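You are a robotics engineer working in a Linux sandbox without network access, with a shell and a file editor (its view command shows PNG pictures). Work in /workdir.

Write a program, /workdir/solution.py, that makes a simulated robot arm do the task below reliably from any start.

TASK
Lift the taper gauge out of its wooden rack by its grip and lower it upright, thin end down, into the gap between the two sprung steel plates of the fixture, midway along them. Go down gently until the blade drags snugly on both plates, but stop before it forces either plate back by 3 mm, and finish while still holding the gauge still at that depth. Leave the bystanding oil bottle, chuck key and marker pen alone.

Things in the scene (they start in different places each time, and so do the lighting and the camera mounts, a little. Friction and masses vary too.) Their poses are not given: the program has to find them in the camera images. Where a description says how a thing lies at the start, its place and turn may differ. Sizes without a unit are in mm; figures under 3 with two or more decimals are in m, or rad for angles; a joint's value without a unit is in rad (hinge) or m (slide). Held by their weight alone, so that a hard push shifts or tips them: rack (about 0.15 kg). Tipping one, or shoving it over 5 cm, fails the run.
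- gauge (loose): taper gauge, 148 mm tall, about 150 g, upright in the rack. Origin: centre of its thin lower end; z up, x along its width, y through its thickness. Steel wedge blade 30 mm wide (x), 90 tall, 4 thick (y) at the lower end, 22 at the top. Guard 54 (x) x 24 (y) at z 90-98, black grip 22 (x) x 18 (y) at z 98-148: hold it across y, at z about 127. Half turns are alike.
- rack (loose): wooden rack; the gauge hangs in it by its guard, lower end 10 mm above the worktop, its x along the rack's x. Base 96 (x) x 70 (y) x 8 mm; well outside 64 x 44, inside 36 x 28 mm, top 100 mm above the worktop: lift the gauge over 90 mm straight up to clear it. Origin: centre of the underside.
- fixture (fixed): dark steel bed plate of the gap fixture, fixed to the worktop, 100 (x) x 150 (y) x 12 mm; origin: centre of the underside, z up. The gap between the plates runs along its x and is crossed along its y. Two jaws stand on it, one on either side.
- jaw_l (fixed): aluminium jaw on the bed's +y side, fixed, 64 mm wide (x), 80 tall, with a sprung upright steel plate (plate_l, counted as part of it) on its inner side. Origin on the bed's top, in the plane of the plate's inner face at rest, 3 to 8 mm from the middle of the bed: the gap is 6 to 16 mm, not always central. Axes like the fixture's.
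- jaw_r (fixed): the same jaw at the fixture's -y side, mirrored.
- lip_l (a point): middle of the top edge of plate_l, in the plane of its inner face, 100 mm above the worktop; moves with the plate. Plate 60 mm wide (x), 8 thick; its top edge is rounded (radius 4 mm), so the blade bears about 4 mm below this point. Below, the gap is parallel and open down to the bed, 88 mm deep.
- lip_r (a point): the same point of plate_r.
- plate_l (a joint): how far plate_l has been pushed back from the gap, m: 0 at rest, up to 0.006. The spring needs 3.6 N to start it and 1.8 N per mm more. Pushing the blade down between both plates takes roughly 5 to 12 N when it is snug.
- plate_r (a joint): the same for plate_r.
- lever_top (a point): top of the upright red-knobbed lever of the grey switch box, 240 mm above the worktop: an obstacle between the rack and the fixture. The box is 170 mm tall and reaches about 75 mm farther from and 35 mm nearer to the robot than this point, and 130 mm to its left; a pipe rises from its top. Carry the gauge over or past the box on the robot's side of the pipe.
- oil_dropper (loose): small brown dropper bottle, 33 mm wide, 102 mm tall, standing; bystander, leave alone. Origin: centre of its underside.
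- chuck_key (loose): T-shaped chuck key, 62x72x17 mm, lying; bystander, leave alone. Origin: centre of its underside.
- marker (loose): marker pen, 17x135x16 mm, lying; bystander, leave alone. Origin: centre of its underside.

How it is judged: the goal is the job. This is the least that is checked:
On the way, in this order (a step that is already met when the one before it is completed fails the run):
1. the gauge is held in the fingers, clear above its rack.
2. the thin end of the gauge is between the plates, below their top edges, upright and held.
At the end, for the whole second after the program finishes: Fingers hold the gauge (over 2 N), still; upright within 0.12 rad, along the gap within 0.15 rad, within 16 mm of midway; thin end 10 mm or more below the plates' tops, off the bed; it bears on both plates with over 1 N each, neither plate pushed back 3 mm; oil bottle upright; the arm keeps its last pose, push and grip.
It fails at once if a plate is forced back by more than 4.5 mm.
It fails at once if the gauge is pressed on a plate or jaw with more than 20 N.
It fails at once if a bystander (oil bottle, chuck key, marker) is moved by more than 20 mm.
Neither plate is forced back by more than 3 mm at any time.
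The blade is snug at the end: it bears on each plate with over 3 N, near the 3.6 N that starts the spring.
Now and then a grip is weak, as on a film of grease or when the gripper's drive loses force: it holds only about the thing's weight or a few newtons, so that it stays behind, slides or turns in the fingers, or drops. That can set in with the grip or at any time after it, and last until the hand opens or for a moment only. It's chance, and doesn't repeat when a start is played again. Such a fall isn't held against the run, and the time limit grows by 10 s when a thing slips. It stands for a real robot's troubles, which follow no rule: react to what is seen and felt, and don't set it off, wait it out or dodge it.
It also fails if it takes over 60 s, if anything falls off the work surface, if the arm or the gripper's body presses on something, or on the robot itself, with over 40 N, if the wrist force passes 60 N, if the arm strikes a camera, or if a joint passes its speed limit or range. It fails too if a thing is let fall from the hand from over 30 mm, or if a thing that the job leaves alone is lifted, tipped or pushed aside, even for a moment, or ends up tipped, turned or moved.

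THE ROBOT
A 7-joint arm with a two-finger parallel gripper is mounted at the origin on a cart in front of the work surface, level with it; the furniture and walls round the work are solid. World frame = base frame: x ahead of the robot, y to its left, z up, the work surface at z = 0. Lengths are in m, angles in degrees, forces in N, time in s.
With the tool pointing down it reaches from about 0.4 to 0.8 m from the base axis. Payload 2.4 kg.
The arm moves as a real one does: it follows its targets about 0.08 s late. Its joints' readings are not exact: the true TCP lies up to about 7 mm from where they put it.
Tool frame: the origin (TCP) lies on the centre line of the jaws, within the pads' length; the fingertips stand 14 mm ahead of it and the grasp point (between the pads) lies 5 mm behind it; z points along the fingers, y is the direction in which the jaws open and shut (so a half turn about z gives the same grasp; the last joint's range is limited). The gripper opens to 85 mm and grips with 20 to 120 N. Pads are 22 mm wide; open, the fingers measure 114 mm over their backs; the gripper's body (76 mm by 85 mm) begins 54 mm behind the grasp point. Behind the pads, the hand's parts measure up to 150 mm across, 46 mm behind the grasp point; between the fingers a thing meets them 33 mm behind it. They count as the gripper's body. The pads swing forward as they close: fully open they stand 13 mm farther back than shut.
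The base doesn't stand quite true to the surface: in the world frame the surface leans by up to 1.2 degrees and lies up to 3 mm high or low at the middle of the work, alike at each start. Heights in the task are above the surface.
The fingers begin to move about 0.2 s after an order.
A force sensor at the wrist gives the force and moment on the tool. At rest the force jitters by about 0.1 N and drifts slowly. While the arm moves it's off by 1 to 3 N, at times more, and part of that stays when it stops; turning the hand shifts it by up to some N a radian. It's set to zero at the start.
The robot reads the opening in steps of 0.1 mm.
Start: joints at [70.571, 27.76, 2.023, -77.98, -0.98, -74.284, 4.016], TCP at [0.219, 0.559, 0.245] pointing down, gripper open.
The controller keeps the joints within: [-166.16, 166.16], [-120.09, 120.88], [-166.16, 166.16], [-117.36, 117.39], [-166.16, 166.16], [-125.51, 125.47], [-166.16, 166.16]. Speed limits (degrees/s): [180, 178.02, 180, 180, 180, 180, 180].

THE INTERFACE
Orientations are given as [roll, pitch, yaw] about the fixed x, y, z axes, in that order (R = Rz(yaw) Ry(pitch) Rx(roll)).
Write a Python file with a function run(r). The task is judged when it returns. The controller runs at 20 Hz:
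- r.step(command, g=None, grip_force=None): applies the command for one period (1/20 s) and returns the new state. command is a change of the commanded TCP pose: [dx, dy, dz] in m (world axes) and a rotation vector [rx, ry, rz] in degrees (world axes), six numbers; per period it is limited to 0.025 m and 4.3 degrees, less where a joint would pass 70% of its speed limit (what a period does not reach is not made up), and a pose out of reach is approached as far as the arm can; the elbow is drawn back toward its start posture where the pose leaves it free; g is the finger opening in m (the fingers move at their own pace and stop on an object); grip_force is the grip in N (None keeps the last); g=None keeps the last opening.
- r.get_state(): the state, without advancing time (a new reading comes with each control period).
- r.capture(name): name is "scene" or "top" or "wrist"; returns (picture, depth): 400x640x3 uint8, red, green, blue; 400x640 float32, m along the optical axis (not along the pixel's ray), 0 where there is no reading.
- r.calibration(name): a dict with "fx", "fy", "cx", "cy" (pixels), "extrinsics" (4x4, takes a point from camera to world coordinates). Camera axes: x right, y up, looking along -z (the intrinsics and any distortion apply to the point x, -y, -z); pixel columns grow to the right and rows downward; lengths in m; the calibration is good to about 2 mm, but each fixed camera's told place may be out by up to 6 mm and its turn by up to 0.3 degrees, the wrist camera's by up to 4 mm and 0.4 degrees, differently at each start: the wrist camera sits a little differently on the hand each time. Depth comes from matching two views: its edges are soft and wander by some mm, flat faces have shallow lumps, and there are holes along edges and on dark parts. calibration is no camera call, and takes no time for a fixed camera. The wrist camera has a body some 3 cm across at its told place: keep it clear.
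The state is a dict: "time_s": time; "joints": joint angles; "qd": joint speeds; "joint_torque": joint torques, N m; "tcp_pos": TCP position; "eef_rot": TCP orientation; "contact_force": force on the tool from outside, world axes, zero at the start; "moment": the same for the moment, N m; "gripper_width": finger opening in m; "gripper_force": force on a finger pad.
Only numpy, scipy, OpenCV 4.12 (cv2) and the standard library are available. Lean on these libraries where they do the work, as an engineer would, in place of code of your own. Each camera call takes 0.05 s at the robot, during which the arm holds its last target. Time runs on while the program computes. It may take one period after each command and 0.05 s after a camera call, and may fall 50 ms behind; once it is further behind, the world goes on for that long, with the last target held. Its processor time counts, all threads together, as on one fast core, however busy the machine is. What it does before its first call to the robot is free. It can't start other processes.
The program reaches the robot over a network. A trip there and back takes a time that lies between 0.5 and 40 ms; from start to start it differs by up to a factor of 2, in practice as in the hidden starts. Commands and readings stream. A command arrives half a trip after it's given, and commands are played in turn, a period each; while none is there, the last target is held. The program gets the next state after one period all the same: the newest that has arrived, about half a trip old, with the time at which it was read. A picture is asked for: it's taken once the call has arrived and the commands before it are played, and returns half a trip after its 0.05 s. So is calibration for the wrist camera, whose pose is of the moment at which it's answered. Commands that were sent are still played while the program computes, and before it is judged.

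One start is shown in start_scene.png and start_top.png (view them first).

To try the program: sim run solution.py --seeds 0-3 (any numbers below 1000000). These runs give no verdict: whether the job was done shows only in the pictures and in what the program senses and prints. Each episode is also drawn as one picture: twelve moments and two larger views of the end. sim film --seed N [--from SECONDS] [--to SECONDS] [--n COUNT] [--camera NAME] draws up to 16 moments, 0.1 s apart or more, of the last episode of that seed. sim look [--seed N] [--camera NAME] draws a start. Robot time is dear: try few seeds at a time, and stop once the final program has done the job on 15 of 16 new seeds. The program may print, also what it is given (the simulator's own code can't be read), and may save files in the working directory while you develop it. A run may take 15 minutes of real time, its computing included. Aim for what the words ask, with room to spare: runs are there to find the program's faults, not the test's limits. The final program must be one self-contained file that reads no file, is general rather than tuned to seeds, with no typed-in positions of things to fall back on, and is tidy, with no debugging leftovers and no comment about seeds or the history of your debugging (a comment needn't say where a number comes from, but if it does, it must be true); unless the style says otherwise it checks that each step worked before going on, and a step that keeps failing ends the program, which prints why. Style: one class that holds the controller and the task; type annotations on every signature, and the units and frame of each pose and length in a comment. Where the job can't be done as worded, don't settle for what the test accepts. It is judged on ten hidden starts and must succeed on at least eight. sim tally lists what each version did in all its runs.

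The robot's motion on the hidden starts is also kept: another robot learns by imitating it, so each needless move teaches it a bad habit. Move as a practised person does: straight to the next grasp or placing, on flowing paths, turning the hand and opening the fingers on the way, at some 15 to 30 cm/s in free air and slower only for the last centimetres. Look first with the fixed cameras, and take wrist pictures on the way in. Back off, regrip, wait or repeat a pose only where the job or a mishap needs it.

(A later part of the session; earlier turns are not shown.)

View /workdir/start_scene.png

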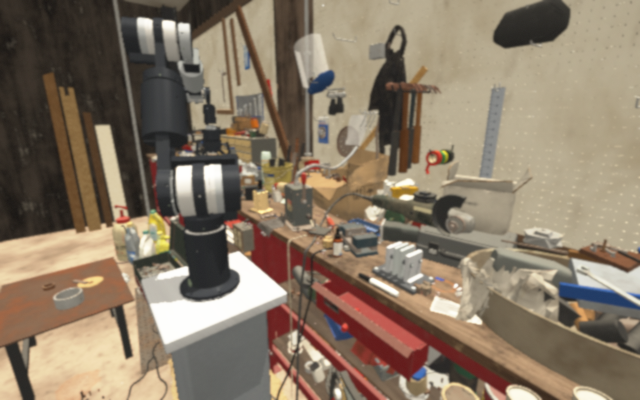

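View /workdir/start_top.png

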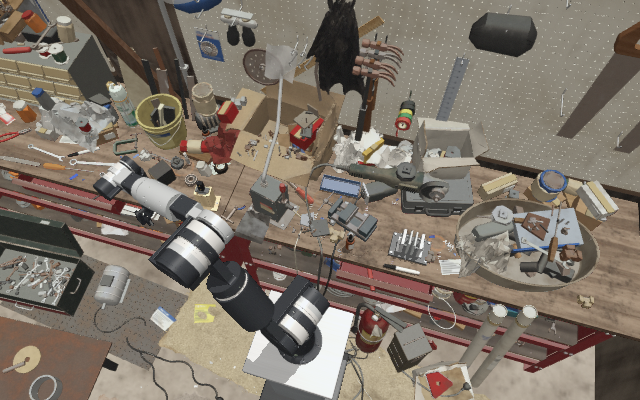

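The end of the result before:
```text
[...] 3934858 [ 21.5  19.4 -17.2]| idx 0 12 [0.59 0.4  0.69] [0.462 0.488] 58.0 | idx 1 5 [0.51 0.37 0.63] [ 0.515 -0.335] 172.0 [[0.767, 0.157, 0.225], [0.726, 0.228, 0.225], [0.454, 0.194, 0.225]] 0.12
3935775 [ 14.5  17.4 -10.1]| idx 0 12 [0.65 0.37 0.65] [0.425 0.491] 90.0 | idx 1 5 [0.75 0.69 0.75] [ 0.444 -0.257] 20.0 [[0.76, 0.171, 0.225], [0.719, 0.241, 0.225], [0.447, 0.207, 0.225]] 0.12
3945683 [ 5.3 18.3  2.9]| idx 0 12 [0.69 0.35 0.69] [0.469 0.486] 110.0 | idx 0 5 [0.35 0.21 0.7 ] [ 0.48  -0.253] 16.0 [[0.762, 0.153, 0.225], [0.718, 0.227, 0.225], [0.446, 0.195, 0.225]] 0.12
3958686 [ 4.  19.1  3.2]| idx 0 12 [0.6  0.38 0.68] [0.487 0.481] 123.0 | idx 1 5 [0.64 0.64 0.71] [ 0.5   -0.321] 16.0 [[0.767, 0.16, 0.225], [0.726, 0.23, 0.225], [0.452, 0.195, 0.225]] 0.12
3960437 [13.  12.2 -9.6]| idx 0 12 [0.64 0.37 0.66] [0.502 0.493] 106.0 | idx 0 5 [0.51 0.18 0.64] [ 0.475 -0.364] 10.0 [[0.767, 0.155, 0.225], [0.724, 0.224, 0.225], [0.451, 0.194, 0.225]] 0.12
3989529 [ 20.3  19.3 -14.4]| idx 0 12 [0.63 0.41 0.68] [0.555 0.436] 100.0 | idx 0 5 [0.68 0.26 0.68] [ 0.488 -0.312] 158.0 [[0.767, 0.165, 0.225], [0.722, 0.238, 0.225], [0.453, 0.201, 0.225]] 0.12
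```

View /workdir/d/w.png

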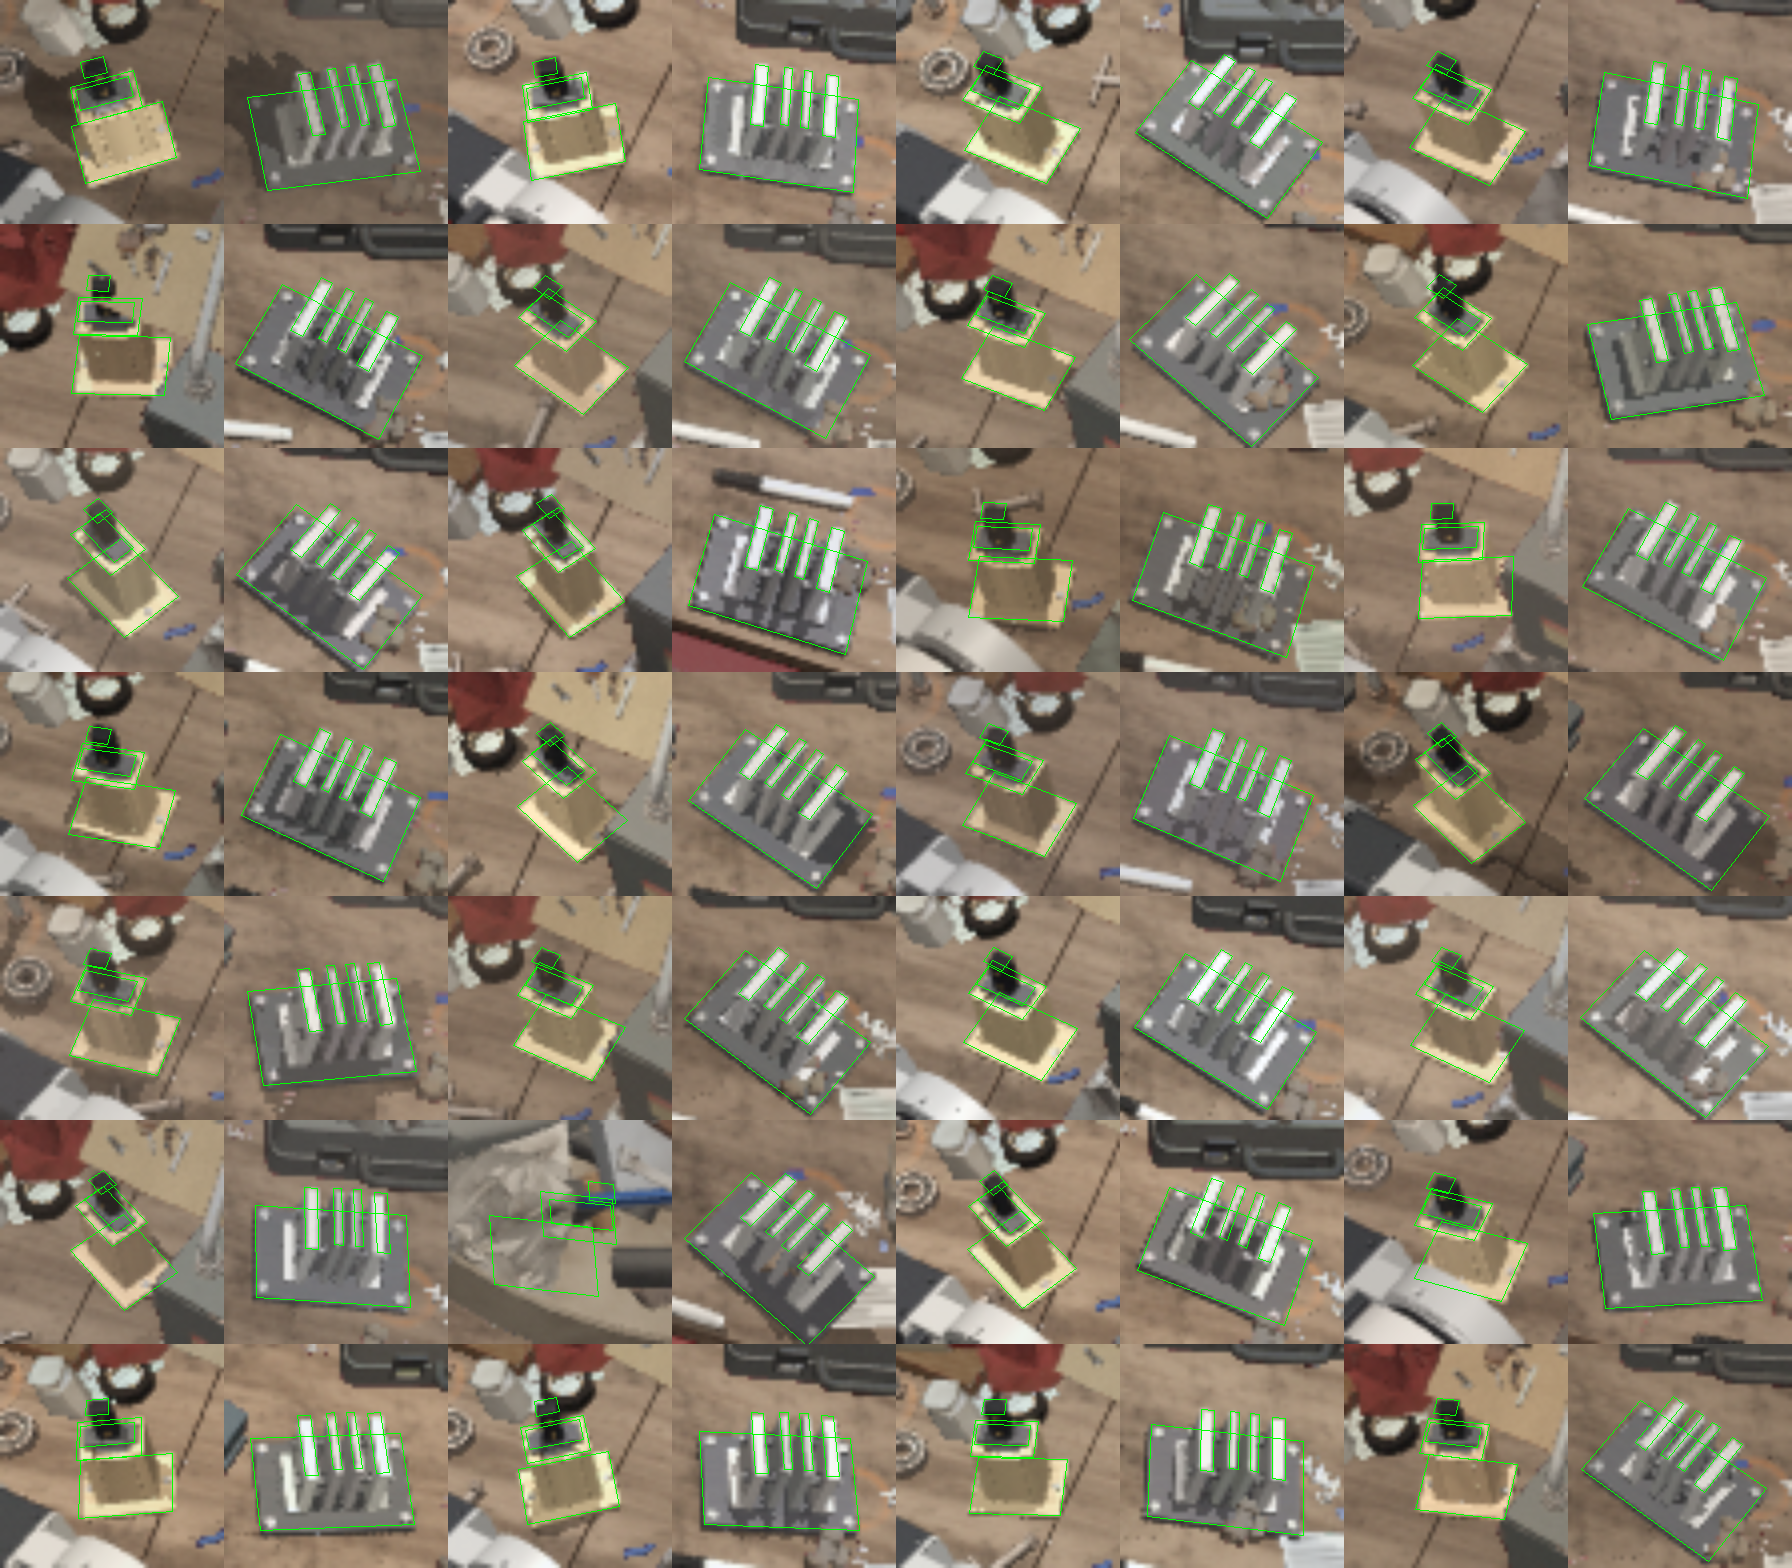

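```bash
cd /workdir; cat > per.py <<'E'
"""Take the taper gauge from its rack and lower it snugly between the sprung plates.

Units are m, rad, s and N unless a comment says otherwise. A pose is a 4x4 matrix that
takes points from a thing's own frame to the frame named beside it.
  world:   the robot's base frame.
  tool:    origin at the TCP, z along the fingers, y across the jaws, x toward the camera.
  gauge:   origin at the thin end, z toward the grip, y through the blade.
  rack:    origin on the worktop under the gauge, z up.
  fixture: origin on the worktop under the middle of the gap, x along the gap, z up.
"""
from itertools import product
from types import SimpleNamespace
from typing import Any, Callable, Optional, Sequence

import cv2
import numpy as np
from scipy.interpolate import BSpline
from scipy.spatial.transform import Rotation

cv2.setNumThreads(1)
Array = np.ndarray
View = SimpleNamespace  # image (RGB), depth (m), fx, fy, cx, cy (px), pose (camera, world)


# ---------------------------------------------------------------- geometry

def pose_of(position: Sequence[float], turn: Sequence[float] = (0, 0, 0)) -> Array:
    """Pose from a position (m) and a rotation vector (rad), both in the parent frame."""
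    pose = np.eye(4)
    pose[:3, :3] = Rotation.from_rotvec(turn).as_matrix()
    pose[:3, 3] = position
    return pose


def apply(pose: Array, points: Any) -> Array:
    """Points (m) taken from a pose's own frame to its parent frame."""
    return np.asarray(points) @ pose[:3, :3].T + pose[:3, 3]


def local(pose: Array, points: Any) -> Array:
    """Points (m) taken from a pose's parent frame to its own frame."""
    return (np.asarray(points) - pose[:3, 3]) @ pose[:3, :3]


def turn_between(start: Array, goal: Array) -> Array:
    """Rotation vector (rad, parent frame) that turns one pose into another."""
    return Rotation.from_matrix(goal[:3, :3] @ start[:3, :3].T).as_rotvec()


def facing(pose: Array, direction: Array) -> Array:
    """The pose or its half turn about z, whichever has its x nearer the direction."""
    return pose if pose[:3, 0] @ direction >= 0 else pose @ pose_of((0, 0, 0), (0, 0, np.pi))


def box(width: float, thickness: float, bottom: float, top: float, y: float = 0.0) -> Array:
    """Corners (m, the thing's own frame) of an upright box; the odd rows are its top."""
    return np.array(list(product((-width / 2, width / 2),
                                 (y - thickness / 2, y + thickness / 2), (bottom, top))))


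def bevelled(width: float, thickness: float, bottom: float, top: float, cut: float) -> Array:
    """Corners (m, the thing's own frame) of a box with its upright edges cut off."""
    return np.vstack([box(width - 2 * cut, thickness, bottom, top),
                      box(width, thickness - 2 * cut, bottom, top)])


def plate(y: float) -> Array:
    """Corners (m, fixture frame) of a round-topped plate centred at y."""
    return np.vstack([box(0.06, 0.008 * np.cos(a), 0.012, BEARING_Z + 0.004 * np.sin(a), y)
                      for a in (0.0, 0.6, 1.2)])


# ---------------------------------------------------------------- the things

PLATE_TOP = 0.100    # m, fixture z
BEARING_Z = 0.096    # m, fixture z at which the blade bears on the plates
JAW_TOP = 0.092      # m, fixture z
JAW_SETBACK = 0.027  # m, from a plate's inner face to the middle of its jaw
RACK_TOP = 0.100     # m, rack z
HANG_Z = 0.010       # m, rack z of the thin end
KNOB_Z = 0.228       # m, height of the middle of the lever's knob
GAUGE_TOP = 0.148    # m, gauge z
THIN_END = 0.004     # m, the blade's least thickness
TAPER = 0.1          # slope of each face of the blade

# Convex parts of the gauge (m, gauge frame), nearest to the wrist camera first.
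GRIP = bevelled(0.022, 0.018, 0.098, GAUGE_TOP, 0.002)
GUARD = bevelled(0.054, 0.024, 0.090, 0.098, 0.0013)
BLADE = np.vstack([box(0.03, THIN_END, 0, 0), box(0.03, 0.022, 0.09, 0.09)])
# The gauge's side view as rectangles: half width, middle z, half height (m, gauge frame).
SIDE_VIEW = ((0.015, 0.045, 0.045), (0.027, 0.094, 0.004), (0.011, 0.123, 0.025))

# Rough looks for the top camera: corners (m, own frame), RGB of the top, RGB of the sides.
WORKTOP_RGB = (140, 115, 95)
RACK_LOOK = [(box(0.096, 0.070, 0.000, 0.008), (235, 205, 150), (140, 115, 75)),
             (box(0.064, 0.044, 0.008, 0.100), (235, 205, 150), (140, 115, 75)),
             (box(0.054, 0.024, 0.100, 0.108), (95, 95, 98), (55, 55, 55)),
             (box(0.022, 0.018, 0.108, 0.158), (35, 35, 35), (22, 22, 22))]
FIXTURE_LOOK = [(box(0.100, 0.150, 0.000, 0.012), (98, 98, 102), (55, 55, 55)),
                (box(0.064, 0.012, 0.012, JAW_TOP, -0.033), (240, 238, 235), (135, 133, 130)),
                (box(0.064, 0.012, 0.012, JAW_TOP, 0.033), (240, 238, 235), (135, 133, 130)),
                (box(0.060, 0.008, 0.012, PLATE_TOP, -0.0095), (200, 192, 192), (112, 105, 105)),
                (box(0.060, 0.008, 0.012, PLATE_TOP, 0.0095), (200, 192, 192), (112, 105, 105))]
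GREY_AND_YELLOW = np.float32([[0.33, 0.33, 0.33], [0.5, 1.0, -1.5]])  # from RGB


# ---------------------------------------------------------------- cameras

def project(view: View, points: Array) -> Array:
    """Column (px), row (px) and depth (m) of points (m, world)."""
    x, y, z = np.moveaxis(local(view.pose, points), -1, 0)
    return np.stack([view.cx - view.fx * x / z, view.cy + view.fy * y / z, -z], -1)


def rays(view: View, column: Any, row: Any) -> Array:
    """The pixels' rays (world axes), per m of depth."""
    return np.stack([(column - view.cx) / view.fx, (view.cy - row) / view.fy,
                     -np.ones(np.shape(row))], -1) @ view.pose[:3, :3].T


def at_height(view: View, column: Any, row: Any, z: float) -> Array:
    """Where (m, world) the pixels' rays meet the height z (m, world)."""
    ray = rays(view, column, row)
    return view.pose[:3, 3] + ray * (z - view.pose[2, 3]) / ray[..., 2:]


def cloud(view: View, stride: int) -> tuple[Array, Array]:
    """Measured points (m, world) and their RGB, at every stride-th pixel."""
    row, column = (stride * i for i in np.nonzero(view.depth[::stride, ::stride]))
    points = view.pose[:3, 3] + rays(view, column, row) * view.depth[row, column, None]
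    return points, view.image[row, column]


def sample(picture: Array, pixels: Array) -> Array:
    """A picture's values nearest to the pixels (column, row)."""
    column = np.clip(np.rint(pixels[..., 0]), 0, picture.shape[1] - 1).astype(int)
    row = np.clip(np.rint(pixels[..., 1]), 0, picture.shape[0] - 1).astype(int)
    return picture[row, column]


# ---------------------------------------------------------------- search in the fixed views

def peaks(view: View, response: Array, z: float) -> Array:
    """Reachable points (m, world) at height z where the response peaks, strongest first."""
    row, column = np.nonzero((response > 0) & (response == cv2.dilate(response, np.ones((9, 9)))))
    points = at_height(view, column, row, z)[np.argsort(-response[row, column])]
    reach = np.hypot(points[:, 0], points[:, 1])
    return points[(reach > 0.38) & (reach < 0.82) & (points[:, 0] > 0)]


def confirmed_by_depth(view: View, points: Array) -> Array:
    """Those of the points (m, world) near which the camera measures a surface."""
    nearest = cv2.erode(np.where(view.depth > 0, view.depth, np.inf), np.ones((7, 7)))
    pixels = project(view, points)
    return points[abs(sample(nearest, pixels) - pixels[:, 2]) < 0.07]


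def match(view: View, look: list, place: Array, yaw: float) -> tuple[float, Array, float]:
    """Draw a thing near a place (m, world); give its likeness, best place and yaw (rad)."""
    slack, zoom = 6, 3  # px, and the drawing's oversampling
    pose = pose_of((*place[:2], 0), (0, 0, yaw))
    corners = apply(pose, [part[0] for part in look])
    pixels = project(view, corners)[..., :2]
    low = np.floor(pixels.min((0, 1))).astype(int) - 2
    high = np.ceil(pixels.max((0, 1))).astype(int) + 3
    if (low < slack).any() or (high + slack > view.depth.shape[::-1]).any():
        return -1.0, place, yaw
    drawing = np.full((*(zoom * (high - low)[::-1]), 3), WORKTOP_RGB, np.uint8)
    pixels = np.rint((pixels - low) * zoom + 1).astype(np.int32)
    distance = np.linalg.norm(corners.mean(1)[:, :2] - view.pose[:2, 3], axis=1)
    for i in np.lexsort((-distance, corners[:, 0, 2])):
        cv2.fillConvexPoly(drawing, cv2.convexHull(pixels[i]), look[i][2])
        cv2.fillConvexPoly(drawing, cv2.convexHull(pixels[i, 1::2].copy()), look[i][1])
    drawing = cv2.resize(drawing, tuple(high - low), interpolation=cv2.INTER_AREA)
    window = view.image[low[1] - slack:high[1] + slack, low[0] - slack:high[0] + slack]
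    window, drawing = (cv2.transform(np.float32(p), GREY_AND_YELLOW) for p in (window, drawing))
    _, score, _, best = cv2.minMaxLoc(cv2.matchTemplate(window, drawing, cv2.TM_CCOEFF_NORMED))
    return score, at_height(view, *(project(view, pose[:3, 3])[:2] + best - slack), 0.0), yaw


def best_match(view: View, look: list, places: Array, name: str) -> Array:
    """Rough pose (world) of the thing, which stands near one of the places (m, world)."""
    trials = [match(view, look, p, yaw) for p in places for yaw in np.arange(12) * np.pi / 12]
    if not trials:
        raise RuntimeError(f"nothing in the top view looks like the {name}")
    _, place, yaw = max(trials, key=lambda trial: trial[0])
    score, place, yaw = max((match(view, look, place, yaw + turn)
                             for turn in np.linspace(-0.25, 0.25, 11)), key=lambda trial: trial[0])
    if score < 0.25:
        raise RuntimeError(f"the {name} is not recognised in the top view")
    return pose_of(place, (0, 0, yaw))


def find_rack(top: View) -> Array:
    """Rough pose (world) of the rack: a black grip over yellow wood."""
    value = np.float32(top.image.max(2))
    black = cv2.blur(cv2.morphologyEx(value, cv2.MORPH_BLACKHAT, np.ones((15, 15))) - value, (3, 3))
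    places = confirmed_by_depth(top, peaks(top, black, 0.14))
    below = sample(cv2.blur(top.image, (5, 5)), project(top, places - (0, 0, 0.1)))
    red, green, blue = np.float32(below).T
    wooden = green - blue > 0.06 * (red + green + blue)
    return best_match(top, RACK_LOOK, places[wooden][:5], "rack")


def find_fixture(top: View) -> Array:
    """Rough pose (world) of the fixture: bright, thin stripes standing side by side."""
    stripes = cv2.morphologyEx(np.float32(top.image[..., 2]), cv2.MORPH_TOPHAT, np.ones((7, 7)))
    places = confirmed_by_depth(top, peaks(top, cv2.GaussianBlur(stripes, (0, 0), 6), JAW_TOP))
    return best_match(top, FIXTURE_LOOK, places[:6], "fixture")


def find_lever(top: View, scene: View, rack: Array, fixture: Array) -> Array:
    """The knob (m, world): red in both views, between the rack and fixture poses (world)."""
    from_top, from_side = (cv2.GaussianBlur(np.float32(v.image) @ np.float32([1, -2, 0.5]),
                                            (0, 0), 1.2) for v in (top, scene))
    places = peaks(top, from_top, KNOB_Z)
    way = fixture[:3, 3] - rack[:3, 3]
    along, across, _ = local(pose_of(rack[:3, 3], (0, 0, np.arctan2(way[1], way[0]))), places).T
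    places = places[(along > 0.1) & (along < np.linalg.norm(way) - 0.1) & (abs(across) < 0.16)]
    redness = np.minimum(sample(from_top, project(top, places)),
                         sample(cv2.dilate(from_side, np.ones((9, 9))), project(scene, places)))
    if not (redness > 10).any():
        raise RuntimeError("the switch box's lever is not seen, so no safe way is known")
    return places[np.argmax(redness)]


# ---------------------------------------------------------------- measuring in the wrist view

def mount_error(view: View, hand: Array, opening: float) -> Array:
    """How far (m, tool frame) the open pads appear from where they are; hand: tool, world."""
    x, y, z = local(hand, cloud(view, 2)[0]).T
    pads = (z > -0.03) & (z < -0.008) & (abs(abs(y) - opening / 2) < 0.012) & (abs(x) < 0.02)
    faces = [y[pads & (abs(x) < 0.005) & (side * y > 0)] for side in (-1, 1)]
    if min(map(len, faces)) < 5:
        raise RuntimeError("the wrist camera does not see the finger pads")
    sideways = np.mean([np.median(face) for face in faces])
    flanks = pads & (abs(abs(y - sideways) - opening / 2 - 0.0035) < 0.002)
    return np.array([np.median(x[flanks]) - 0.011, sideways, 0.0])


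def on_worktop(points: Array, rough: Array) -> Array:
    """The rough pose (world) set onto the worktop's plane among the points (m, world)."""
    near = local(rough, points)
    near = near[(abs(near[:, 2]) < 0.03) & (np.hypot(near[:, 0], near[:, 1]) < 0.2)][::5]
    if len(near) < 100:
        raise RuntimeError("the wrist camera does not see the worktop")
    terms = np.c_[near[:, :2], np.ones(len(near))]
    plane = np.array([0, 0, np.percentile(near[:, 2], 35)])
    for band in (0.005, 0.004, 0.003, 0.002, 0.002, 0.0015):
        flat = abs(terms @ plane - near[:, 2]) < band
        plane = np.linalg.lstsq(terms[flat], near[flat, 2], rcond=None)[0]
    return rough @ pose_of((0, 0, plane[2]), (plane[1], -plane[0], 0))


def outline(view: View, pose: Array, parts: Sequence[Array]) -> tuple[Array, Array, Array]:
    """Visible outline of convex parts (m, own frame; nearest first) at a pose (world).

    Gives points (m, own frame), their outward directions in the picture and their parts.
    """
    covered = np.zeros(view.depth.shape, np.uint8)
    rows = []
    for index, corners in enumerate(parts):
        pixels = np.float32(project(view, apply(pose, corners))[:, :2])
        hull = cv2.convexHull(pixels, returnPoints=False).ravel()
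        for a, b in zip(hull, np.roll(hull, -1)):
            run = pixels[b] - pixels[a]
            length = np.hypot(*run)
            if length < 8:
                continue
            share = np.arange(3, length - 2, 3)[:, None] / length
            points = corners[a] + share * (corners[b] - corners[a])
            seen = project(view, apply(pose, points))
            depth = sample(view.depth, seen)
            free = (sample(covered, seen) == 0) & ((depth == 0) | (depth > seen[:, 2] - 0.02))
            labels = np.tile((run[1] / length, -run[0] / length, index), (free.sum(), 1))
            rows.append(np.c_[points[free], labels])
        polygon = np.rint(pixels[hull]).astype(np.int32)
        cv2.fillConvexPoly(covered, polygon, 1)
        cv2.polylines(covered, [polygon], True, 1, 5)
    table = np.vstack(rows)
    return table[:, :3], table[:, 3:5], table[:, 5].astype(int)


def edge_offsets(image: Array, pixels: Array, normals: Array, shade: Array,
                 span: int) -> tuple[Array, Array]:
    """Distance (px) along each normal to the picture's edge, and whether there is one.

    shade is +1 for a part that is lighter than its ground, -1 for a darker, 0 for either.
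    """
    steps = np.arange(-span - 1, span + 1.01, 0.25)
    grid = np.float32(pixels[:, None, :2] + steps[:, None] * normals[:, None])
    profile = cv2.remap(image, grid, None, cv2.INTER_CUBIC, borderMode=cv2.BORDER_REPLICATE)
    drop = cv2.blur(profile[:, :-8] - profile[:, 8:], (4, 1), anchor=(2, 0))
    drop = cv2.blur(drop, (2, 1), anchor=(0, 0))
    strength = np.linalg.norm(drop, axis=2) * (drop.sum(2) * shade[:, None] >= 0)
    steps = steps[4:-4]
    crest = strength == cv2.dilate(strength, np.ones((1, 5)))
    crest[:, [0, -1]] = False
    merit = np.minimum(strength, 60) * (crest & (strength > 8)) * np.exp(-(steps / span) ** 2)
    return steps[merit.argmax(1)], merit.max(1) > 0


def refine(view: View, pose: Array, parts: Sequence[Array], shades: Sequence[int], tops: Array,
           freedom: Sequence[float], spans: Sequence[int]) -> tuple[Array, float, float]:
    """Fit a thing's outline to the picture's edges, and points on its top faces to the depth.

    parts and tops are in m in the thing's frame, pose in the world. freedom is the expected
    error of the shift (m), turn (rad) and of the spread (m) of its two y halves; spans are
    the search widths (px) in turn. Gives the pose, spread and share of the outline found.
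    """
    def seen(points: Array, change: Array) -> Array:
        spread = np.outer(np.sign(points[:, 1]), (0, change[6] / 2, 0))
        return project(view, apply(pose @ pose_of(change[:3] + pivot, change[3:6]),
                                   points + spread - pivot))

    image, pivot, freedom = np.float32(view.image), tops.mean(0), np.asarray(freedom)
    rim, normals, owner = outline(view, pose, parts)
    if len(rim) < 20:
        return pose, 0.0, 0.0
    count, points, change = len(rim), np.vstack([rim, tops]), np.zeros(7)
    for span in spans:
        now = seen(points, change)
        slope = np.stack([(seen(points, change + 1e-3 * nudge) - now) / 1e-3
                          for nudge in np.diag(freedom)], -1)
        offset, found = edge_offsets(image, now[:count], normals, np.array(shades)[owner], span)
        depth = sample(view.depth, now[count:])
        error = np.r_[offset, 1e3 * (depth - now[count:, 2])]  # px, mm
        slope = np.r_[np.einsum("ni,nij->nj", normals, slope[:count, :2]), 1e3 * slope[count:, 2]]
        update = np.zeros(7)
        for scale in (span, span / 2, span / 3, span / 3):
            weight = 0.3 * np.r_[found, depth > 0] / (1 + ((error - slope @ update) / scale) ** 2)
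            update = np.linalg.solve((slope.T * weight) @ slope + np.eye(7),
                                     (slope.T * weight) @ error - change / freedom)
        change += update * freedom
    share = np.mean(found & (abs(error - slope @ update)[:count] < 1.2))
    return pose @ pose_of(change[:3] + pivot, change[3:6]) @ pose_of(-pivot), change[6], share


def refine_gauge(view: View, guess: Array, parts: Sequence[Array],
                 turn: Sequence[float]) -> Optional[Array]:
    """The gauge's pose (world) from a guess good to about turn (rad), or None."""
    tops = np.array([*product(np.linspace(0.016, 0.024, 5), np.linspace(-0.008, 0.008, 7), [0.098]),
                     *product(np.linspace(-0.006, 0.006, 5), np.linspace(-0.004, 0.004, 4),
                              [GAUGE_TOP])])
    pose, _, share = refine(view, guess, parts, (-1, 0, 0), tops,
                            (0.003, 0.003, 0.003, *turn, 1e-6), (9, 5, 3, 2))
    return pose if share > 0.4 else None


def gauge_in_rack(view: View, rack: Array) -> Optional[Array]:
    """Pose (world) of the gauge hanging near the rough rack pose (world), or None."""
    points, colours = cloud(view, 2)
    rack = on_worktop(points, rack)
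    points = local(rack, points)
    level = ((np.hypot(points[:, 0], points[:, 1]) < 0.04)
             & (abs(points[:, 2] - HANG_Z - GAUGE_TOP) < 0.005))
    top = points[level][colours[level].max(1) < 65]
    if len(top) < 30:
        return None
    middle = np.percentile(top[:, :2], (4, 96), axis=0).mean(0)
    guess = rack @ pose_of((*middle, np.median(top[:, 2]) - GAUGE_TOP))
    return refine_gauge(view, guess, (GRIP, GUARD), (0.003, 0.003, 0.1))


def gauge_at_hand(view: View, nominal: Array, play: float) -> Optional[Array]:
    """Pose (world) of the gauge between the fingers, or None.

    It may have slid or swung along the pads from its nominal pose (world), and is out of
    their plane by about play (rad).
    """
    pivot = (0, 0, 0.127)  # m, gauge frame
    points = local(nominal, cloud(view, 2)[0]) - pivot
    points = points[(abs(points[:, 1]) < 0.004) & (np.linalg.norm(points, axis=1) < 0.13)
                    & (points[:, 2] < 0.032)]
    if len(points) < 30:
        return None
    _, first = np.unique(np.rint(points[:, ::2] / 0.0025), axis=0, return_index=True)
    x, _, z = np.float32(points[first]).T
    dx, dz, swing = np.float32(np.mgrid[-9:10:3, -32:15:2, -600:601:50].reshape(3, -1, 1) / 1e3)
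    across = abs((x - dx) * np.cos(swing) - (z - dz) * np.sin(swing))
    up = (x - dx) * np.sin(swing) + (z - dz) * np.cos(swing) + pivot[2]
    miss = np.min([np.maximum(across - w, abs(up - mid) - h) for w, mid, h in SIDE_VIEW], axis=0)
    best = np.argmin(np.minimum(abs(miss), 0.004).sum(1))
    guess = (nominal @ pose_of((dx[best, 0], 0, dz[best, 0] + pivot[2]), (0, swing[best, 0], 0))
             @ pose_of(np.negative(pivot)))
    return refine_gauge(view, guess, (GRIP, GUARD, BLADE), (play, 0.05, play))


def measure_fixture(view: View, rough: Array) -> Optional[tuple[Array, float]]:
    """Pose (world) and gap width (m) of the fixture near its rough pose (world), or None."""
    points = cloud(view, 2)[0]
    rough = on_worktop(points, rough)
    points = local(rough, points)
    points = points[(abs(points - (0, 0, BEARING_Z)) < (0.055, 0.065, 0.008)).all(1)]
    high = points[:, 2] > BEARING_Z
    if high.sum() < 50:
        return None
    bins = np.linspace(-0.08, 0.08, 321)  # m, across the gap
    middle, gap = np.mgrid[-0.02:0.02:0.0005, 0.005:0.0175:0.0005].reshape(2, -1)
    trials = []
    for yaw in np.linspace(-0.15, 0.15, 21):
        y = points @ (-np.sin(yaw), np.cos(yaw), 0)
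        score = np.zeros(len(gap))
        for chosen, setback in ((high, 0.004), (~high, JAW_SETBACK)):
            counts = np.float32(np.histogram(y[chosen], bins)[0])
            counts = cv2.GaussianBlur(counts[None], (31, 1), 5)[0]
            for side in (-1, 1):
                score += np.interp(middle + side * (gap / 2 + setback), bins[1:] - 0.00025, counts)
        trials.append((score.max(), yaw, middle[score.argmax()], gap[score.argmax()]))
    _, yaw, middle, gap = max(trials)
    turned = pose_of((0, 0, 0), (0, 0, yaw))
    midway = np.percentile(local(turned, points[high])[:, 0], (2, 98)).mean()
    centres = (-gap / 2 - 0.004, gap / 2 + 0.004)
    tops = np.array([(x, side * (gap / 2 + JAW_SETBACK + dy), JAW_TOP) for x, side, dy in
                     product(np.linspace(-0.025, 0.025, 15), (-1, 1), (-0.0015, 0, 0.0015))])
    pose, spread, share = refine(view, rough @ turned @ pose_of((midway, middle, 0)),
                                 [plate(y) for y in centres], (1, 1), tops,
                                 (0.003, 0.001, 0.001, 0.003, 0.003, 0.02, 0.002), (4, 3, 2))
    return (pose, gap + spread) if share > 0.4 and 0.005 < gap + spread < 0.017 else None


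E
cat > ctl.py <<'E'
PERIOD = 0.05
GRASP = pose_of((0, 0, 0.122), (np.pi, 0, 0))
inv = np.linalg.inv
class GaugeTask:
    def __init__(self, robot):
        self.robot = robot; self.state = robot.get_state(); self.target = self.hand(); self.mount=np.eye(4)
    def hand(self):
        return pose_of(self.state["tcp_pos"], Rotation.from_euler("xyz", self.state["eef_rot"], degrees=True).as_rotvec())
    def step(self, target, opening=None):
        c = np.r_[target[:3, 3] - self.target[:3, 3], np.degrees(turn_between(self.target, target))]
        self.state = self.robot.step(c, g=opening, grip_force=60); self.target = target
    def move(self, goal, via=(), speed=0.28, acc=0.7, opening=None, straight=0.0):
        start = self.target
        pts = np.array([start[:3, 3], *via, goal[:3, 3]]); k = min(2, len(pts) - 1)
        knots = np.r_[[0] * k, np.linspace(0, 1, len(pts) - k + 1), [1] * k]
        path = BSpline(knots, pts, k)(np.linspace(0, 1, 300))
        arc = np.r_[0, np.cumsum(np.linalg.norm(np.diff(path, axis=0), axis=1))]
        turn = turn_between(start, goal)
        cruise = max(arc[-1] / speed, np.linalg.norm(turn) / 1.0, np.sqrt(arc[-1] / acc))
        pace = np.convolve(np.ones(int(np.ceil(cruise / PERIOD))), np.ones(int(np.ceil(arc[-1] / cruise / acc / PERIOD))))
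        for s in np.cumsum(pace) / pace.sum() * arc[-1]:
            t = pose_of((0, 0, 0), turn * max(0, s - straight) / (arc[-1] - straight)) @ start
            t[:3, 3] = [np.interp(s, arc, a) for a in path.T]
            self.step(t, opening)
    def fixed(self, name):
        im, d = self.robot.capture(name); c = self.robot.calibration(name)
        return View(image=im, depth=d, pose=np.array(c["extrinsics"]), **{k: c[k] for k in ("fx", "fy", "cx", "cy")})
    def look(self):
        im, d = self.robot.capture("wrist"); self.state = self.robot.get_state()
        v=View(**{**vars(self.w), "image": im, "depth": d, "pose": self.hand() @ self.mount}); return v
    def wait(self,n):
        for _ in range(n): self.step(self.target)
    def perform(self):
        top, scene, self.w = (self.fixed(n) for n in ("top", "scene", "wrist"))
        h = self.hand(); e = mount_error(self.w, h, self.state["gripper_width"])
        self.mount = pose_of(-e) @ inv(h) @ self.w.pose
        rack = facing(find_rack(top), h[:3, 0]); fix = find_fixture(top); fix = facing(fix, fix[:3, 3])
        lever = find_lever(top, scene, rack, fix)
        self.move(rack @ pose_of((0, 0, 0.08)) @ GRASP, [apply(rack, (0, 0, 0.245))], opening=0.05)
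        gauge_in_rack(self.look(), rack); self.wait(4)
        g = gauge_in_rack(self.look(), rack)
        self.move(g @ GRASP, acc=.5)
        for _ in range(14): self.step(self.target, 0.0)
        gauge_at_hand(self.look(), self.hand() @ inv(GRASP), 0.007)
        look = fix @ pose_of((-0.01, 0.017, 0.145)) @ GRASP
        p=self.target[:3,3]
        self.move(look, [apply(g,(0,0,.122+.04)), apply(g,(0,0,.122+.2)), (lever[0]-.06,lever[1]+.17,.345),(lever[0]-.06,lever[1]-.08,.345),(*look[:2,3],.335)], straight=.11)
        for _ in range(2):
            v = self.look(); fix2, gap = measure_fixture(v, fix); held = inv(self.hand()) @ gauge_at_hand(v, self.hand() @ inv(GRASP), 0.007); self.wait(4)
        fix=fix2
        zc = BEARING_Z - (gap - THIN_END) / 2 / TAPER
        self.move(fix @ pose_of((0, 0, .106)) @ inv(held), [(fix @ pose_of((0, 0, .13)) @ inv(held))[:3,3]], acc=.4)
        self.wait(3);f0=self.state["contact_force"];z=.106;y=0
        while z>zc-.013:
            z-=np.clip(2.5*(z-zc),.012,.06)*PERIOD
            self.step(fix @ pose_of((0, y, z)) @ inv(held))
            f=(self.state["contact_force"]-f0)@fix[:3,:3]
            y+=4e-5*(f[1]-np.clip(f[1],-.5,.5))
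            print('%.1f y %.2f'%(1e3*(zc-(inv(fix)@self.hand()@held)[2,3]),y*1e3),f.round(1))
            if f[2]>14:break
        for _ in range(4): self.wait(4);print(((self.state["contact_force"]-f0)@fix[:3,:3]).round(1))
        gauge_at_hand(self.look(), self.hand() @ inv(GRASP), 0.007)
def run(r):
    GaugeTask(r).perform()
E
cat > har.py <<'E'

# ---- development harness
import pickle as _pk, time as _tm, traceback as _tb
_run=run
def run(r):
    L=dict(steps=[],calls=[]);key=int(abs(r.calibration('top')['extrinsics'][0][3])*1e7);print('key',key)
    class W:
        def __getattr__(s,n): return getattr(r,n)
        def step(s,c,g=None,grip_force=None):
            o=r.step(c,g=g,grip_force=grip_force);L['steps'].append((np.array(c),g,o));return o
    def ps(T): return '%s %s'%((T[:3,3]*1e3).round(1),Rotation.from_matrix(T[:3,:3]).as_euler('xyz',degrees=True).round(1))
    def wrap(n):
        f=globals()[n]
        def w(*a):
            t=_tm.process_time();L['calls'].append([n,a,None]);i=len(L['calls'])-1;o=f(*a);L['calls'][i][2]=o;t=_tm.process_time()-t
            if n=='refine': L['share']=o[2];return o
            x=None if o is None else ps(np.linalg.inv(a[1])@o) if n=='gauge_at_hand' else ps(o[0])+' gap %.2f'%(o[1]*1e3) if n=='measure_fixture' else ps(o)
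            print('%.2f'%r.get_state()['time_s'],n,x,'share %.2f cpu %.3f'%(L.get('share',0),t));return o
        globals()[n]=w
    np.set_printoptions(suppress=True)
    for n in ('refine','gauge_in_rack','gauge_at_hand','measure_fixture'): wrap(n)
    try: _run(W())
    except Exception: print(_tb.format_exc())
    finally: _pk.dump(L,open('/workdir/d/run_%d.pkl'%key,'wb'))
E
cat > t1.py <<'E'
import per,pickle,glob,time
from per import *
np.set_printoptions(suppress=True,precision=3)
bm=per.best_match
def b2(v,l,pl,n):
    print(np.round([max(match(v,l,p,y)[0] for y in np.arange(12)*np.pi/12) for p in pl],2),end=' ');return bm(v,l,pl,n)
per.best_match=b2
for f in sorted(glob.glob('d/cap*')):
    o=pickle.load(open(f,'rb'));V={n:View(image=o[n][0][0],depth=o[n][0][1],pose=o[n][1]['extrinsics'],**o[n][1]) for n in('top','scene','wrist')};s=o['s']
    try:
        a=find_rack(V['top']);b=find_fixture(V['top'])
        print(f[6:13],a[:2,3],np.degrees(np.arctan2(a[1,0],a[0,0])).round(),b[:2,3],find_lever(V['top'],V['scene'],a,b)[:2],(1e3*mount_error(V['wrist'],pose_of(s['tcp_pos'],Rotation.from_euler('xyz',s['eef_rot'],degrees=True).as_rotvec()),s['gripper_width'])).round(1))
    except RuntimeError as e: print(f,e)
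E
python3 t1.py; cat per.py ctl.py har.py > dev.py; sim run dev.py --seeds 3
```

```text
[0.6  0.34] [0.56 0.56 0.38 0.3  0.35 0.42] 3634444 [0.452 0.474] 126.0 [ 0.475 -0.315] [0.448 0.188] [-0.3 -0.9  0. ]
[0.73] [0.46 0.14 0.12 0.05 0.15 0.13] 3675527 [0.437 0.503] 123.0 [ 0.508 -0.311] [0.447 0.192] [-2.  -0.4  0. ]
[0.67 0.32] [0.59 0.58 0.32 0.21 0.21 0.22] 3677353 [0.447 0.525] 84.0 [ 0.508 -0.3  ] [0.442 0.19 ] [ 0.2 -0.8  0. ]
[0.69 0.42] [0.38 0.3  0.08 0.22 0.28 0.37] 3685569 [0.44  0.445] 81.0 [ 0.464 -0.341] [0.448 0.189] [-0.  -0.7  0. ]
[0.61 0.61 0.61 0.34] [0.66 0.65 0.09 0.21 0.33 0.12] 3686066 [0.583 0.426] 102.0 [ 0.49  -0.321] [0.454 0.199] [-0.8 -2.1  0. ]
[0.68 0.67] [0.62 0.59 0.14 0.29 0.25 0.06] 3696133 [0.523 0.453] 69.0 [ 0.492 -0.32 ] [0.457 0.198] [-0.3  1.1  0. ]
[0.62] [0.36 0.11 0.24 0.09 0.24 0.23] 3697468 [0.544 0.433] 84.0 [ 0.455 -0.341] [0.453 0.194] [-2.8  0.5  0. ]
[0.63 0.28] [0.47 0.66 0.13 0.07 0.28 0.17] 3699447 [0.487 0.495] 72.0 [ 0.457 -0.292] [0.444 0.2  ] [-2.2 -3.3  0. ]
[0.67] [0.34 0.14 0.24 0.09 0.17 0.3 ] 3709462 [0.477 0.469] 60.0 [ 0.472 -0.319] [0.461 0.204] [ 0.8 -1.   0. ]
[0.63 0.32 0.2 ] [0.6  0.34 0.13 0.14 0.18 0.15] 3712566 [0.514 0.455] 60.0 [ 0.398 -0.31 ] [0.441 0.205] [ 2.6 -4.   0. ]
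[0.6  0.34] [0.55 0.46 0.18 0.36 0.08 0.28] 3726423 [0.427 0.456] 99.0 [ 0.446 -0.349] [0.443 0.196] [ 1.6 -1.7  0. ]
[0.62] [0.6  0.66 0.23 0.21 0.39 0.26] 3808954 [0.501 0.411] 105.0 [ 0.472 -0.327] [0.45  0.195] [-9.6  1.3  0. ]
[0.73 0.4 ] [0.65 0.66 0.08 0.2  0.28 0.17] 3815607 [0.469 0.458] 90.0 [ 0.483 -0.282] [0.449 0.193] [-0.3  1.4  0. ]
[0.59 0.33 0.32] [0.62 0.11 0.08 0.08 0.25 0.2 ] 3838358 [0.551 0.423] 60.0 [ 0.48  -0.272] [0.457 0.198] [-8.5  4.1  0. ]
[0.63] [0.28 0.57 0.61 0.16 0.23 0.06] 3857101 [0.467 0.507] 87.0 [ 0.484 -0.339] [0.452 0.197] [-0.6  0.3  0. ]
[0.63 0.36] [0.67 0.68 0.18 0.22 0.23 0.17] 3865966 [0.471 0.513] 63.0 [ 0.457 -0.278] [0.452 0.191] [-1.2 -0.5  0. ]
[0.59 0.23] [0.46 0.66 0.11 0.18 0.32 0.28] 3880357 [0.46  0.506] 99.0 [ 0.443 -0.273] [0.438 0.194] [-2.1 -3.1  0. ]
[0.65 0.29] [0.4  0.31 0.21 0.09 0.3  0.3 ] 3884591 [0.528 0.434] 78.0 [ 0.482 -0.344] [0.451 0.205] [-1.6 -2.8  0. ]
[0.75 0.24 0.34] [0.52 0.1  0.26 0.31 0.36 0.22] 3889124 [0.472 0.447] 81.0 [ 0.488 -0.301] [0.451 0.197] [ 1.2 -1.   0. ]
[0.51] [0.51 0.54 0.14 0.31 0.36 0.11] 3898100 [0.504 0.416] 81.0 [ 0.467 -0.341] [0.448 0.2  ] [ 0.5 -4.4  0. ]
[0.6  0.26 0.4 ] [0.57 0.36 0.27 0.23 0.07 0.19] 3909303 [0.545 0.427] 57.0 [ 0.508 -0.324] [0.443 0.198] [-9.4  2.6  0. ]
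[0.35 0.23 0.22 0.42 0.36] [0.48 0.36 0.27 0.25 0.38 0.28] d/cap_3924053.pkl the switch box's lever is not seen, so no safe way is known
[0.63] [0.36 0.6  0.15 0.16 0.19 0.33] 3934858 [0.46  0.486] 57.0 [ 0.51  -0.335] [0.444 0.192] [2.2 0.2 0. ]
[0.65] [0.6  0.68 0.23 0.22 0.2  0.29] 3935775 [0.425 0.491] 93.0 [ 0.442 -0.257] [0.446 0.204] [-2.2  0.2  0. ]
[0.68] [0.37 0.71 0.12 0.14 0.11 0.18] 3945683 [0.476 0.489] 114.0 [ 0.479 -0.256] [0.448 0.192] [-1.4 -2.3  0. ]
[0.65 0.67 0.34] [0.69 0.68 0.1  0.09 0.16 0.17] 3958686 [0.493 0.486] 126.0 [ 0.499 -0.324] [0.457 0.197] [-0.9  0.7  0. ]
[0.63 0.28] [ 0.53  0.07  0.12 -0.03  0.19  0.3 ] 3960437 [0.502 0.493] 108.0 [ 0.473 -0.363] [0.445 0.19 ] [-2.1 -1.4  0. ]
[0.65 0.27 0.35] [0.61 0.19 0.2  0.08 0.26 0.25] 3989529 [0.555 0.435] 105.0 [ 0.48  -0.313] [0.448 0.201] [-10.6   3.7   0. ]
seed 3: ran (13.69 s, 0.12 s of it while the program computed)
  peaks (forces smoothed over 0.04 s; joint_speed as a share of its limit): {'wrist_N': 5.87, 'joint_speed': 0.24}
  printed:
    key 3685569
    1.85 gauge_in_rack [430.7 451.2  11.5] [ 0.5 -0.8 83.4] share 0.81 cpu 0.010
    2.15 gauge_in_rack [431.7 451.4  14.2] [ 0.4 -0.9 83.3] share 0.81 cpu 0.008
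    3.70 gauge_at_hand [-7.  -0.6  1.3] [-0.5  4.1 -0.1] share 0.59 cpu 0.020
    7.74 measure_fixture [ 467.3 -331.4  -11.1] [ 1.5 -0.2  6.6] gap 9.45 share 0.84 cpu 0.007
    7.74 gauge_at_hand [-6.8 -0.8  1.5] [-0.6  4.1 -0.1] share 0.54 cpu 0.016
    8.03 measure_fixture [ 467.1 -331.9   -8.8] [ 1.5 -0.3  6.6] gap 9.46 share 0.89 cpu 0.009
    8.03 gauge_at_hand [-6.7 -0.8  1.4] [-0.6  4.  -0. ] share 0.53 cpu 0.011
    -36.3 y 0.00 [-0.1 -0.2  0.4]
    -36.5 y 0.00 [-0.2 -0.   1.2]
    -35.3 y 0.00 [-0.1 -0.3  1.3]
    -33.0 y -0.00 [-0.3 -0.6  1. ]
    -30.1 y -0.00 [-0.5 -0.2  0.6]
    -26.9 y -0.00 [-0.6 -0.   0.7]
    -23.7 y -0.00 [-0.2 -0.5  0.9]
    -20.6 y -0.00 [-0.3 -0.2  0.9]
    -17.8 y -0.01 [-0.3 -0.8  1. ]
    -15.5 y -0.02 [-0.4 -0.7  1. ]
    -13.6 y -0.04 [-0.2 -1.1  1.2]
    -11.9 y -0.08 [-0.1 -1.4  1.2]
    -10.5 y -0.11 [-0.3 -1.2  1.3]
    -9.3 y -0.16 [-0.3 -1.7  1.3]
    -8.2 y -0.21 [-0.1 -1.9  1.6]
    -7.2 y -0.28 [-0.4 -2.1  1.8]
    -6.4 y -0.35 [-0.3 -2.3  1.5]
    -5.6 y -0.41 [-0.3 -2.   1.6]
    -4.9 y -0.48 [-0.2 -2.3  1.7]
    -4.2 y -0.56 [-0.4 -2.5  2.1]
    -3.5 y -0.64 [-0.3 -2.6  2.6]
    -2.9 y -0.73 [-0.3 -2.7  3.5]
    -2.3 y -0.82 [-0.3 -2.6  3.9]
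    -1.6 y -0.89 [-0.4 -2.3  4. ]
    -1.0 y -0.94 [-0.4 -1.9  4.3]
    -0.4 y -1.00 [-0.6 -1.8  4.5]
    0.3 y -1.04 [-0.6 -1.6  4.9]
    0.9 y -1.07 [-0.3 -1.3  5.5]
    1.5 y -1.10 [-0.1 -1.3  5.5]
    2.1 y -1.13 [-0.4 -1.2  5.5]
    2.7 y -1.16 [-0.3 -1.2  5.5]
    3.3 y -1.19 [ 0.1 -1.1  5.6]
    3.9 y -1.20 [-0.3 -0.9  5.9]
    4.5 y -1.21 [-0.3 -0.7  6.1]
    5.0 y -1.22 [-0.1 -0.8  6.2]
    5.6 y -1.24 [-0.1 -0.8  6.5]
    6.2 y -1.25 [-0.1 -0.8  6.4]
    6.7 y -1.25 [-0.2 -0.6  6.6]
    7.3 y -1.25 [-0.1 -0.4  6.4]
    7.8 y -1.25 [-0.  -0.5  6.6]
    8.4 y -1.25 [-0.  -0.2  6.8]
    8.9 y -1.25 [-0.3 -0.4  7.1]
    9.4 y -1.25 [-0.3 -0.3  6.8]
    9.9 y -1.25 [-0.3 -0.2  7.1]
    10.5 y -1.25 [-0.3 -0.1  7.3]
    11.0 y -1.25 [-0.3 -0.1  7.3]
    11.5 y -1.25 [-0.6 -0.1  7.3]
    [-0.2 -0.2  7.5]
    [ 0.1 -0.3  8. ]
    [ 0.  -0.3  7.6]
    [ 0.1 -0.4  7.5]
    12.38 gauge_at_hand [-7.2 -0.8  1.7] [-0.5  4.3 -0.1] share 0.55 cpu 0.012
seed 3 drawn, picture: /workdir/pics/film_30_3.png
1 run
```

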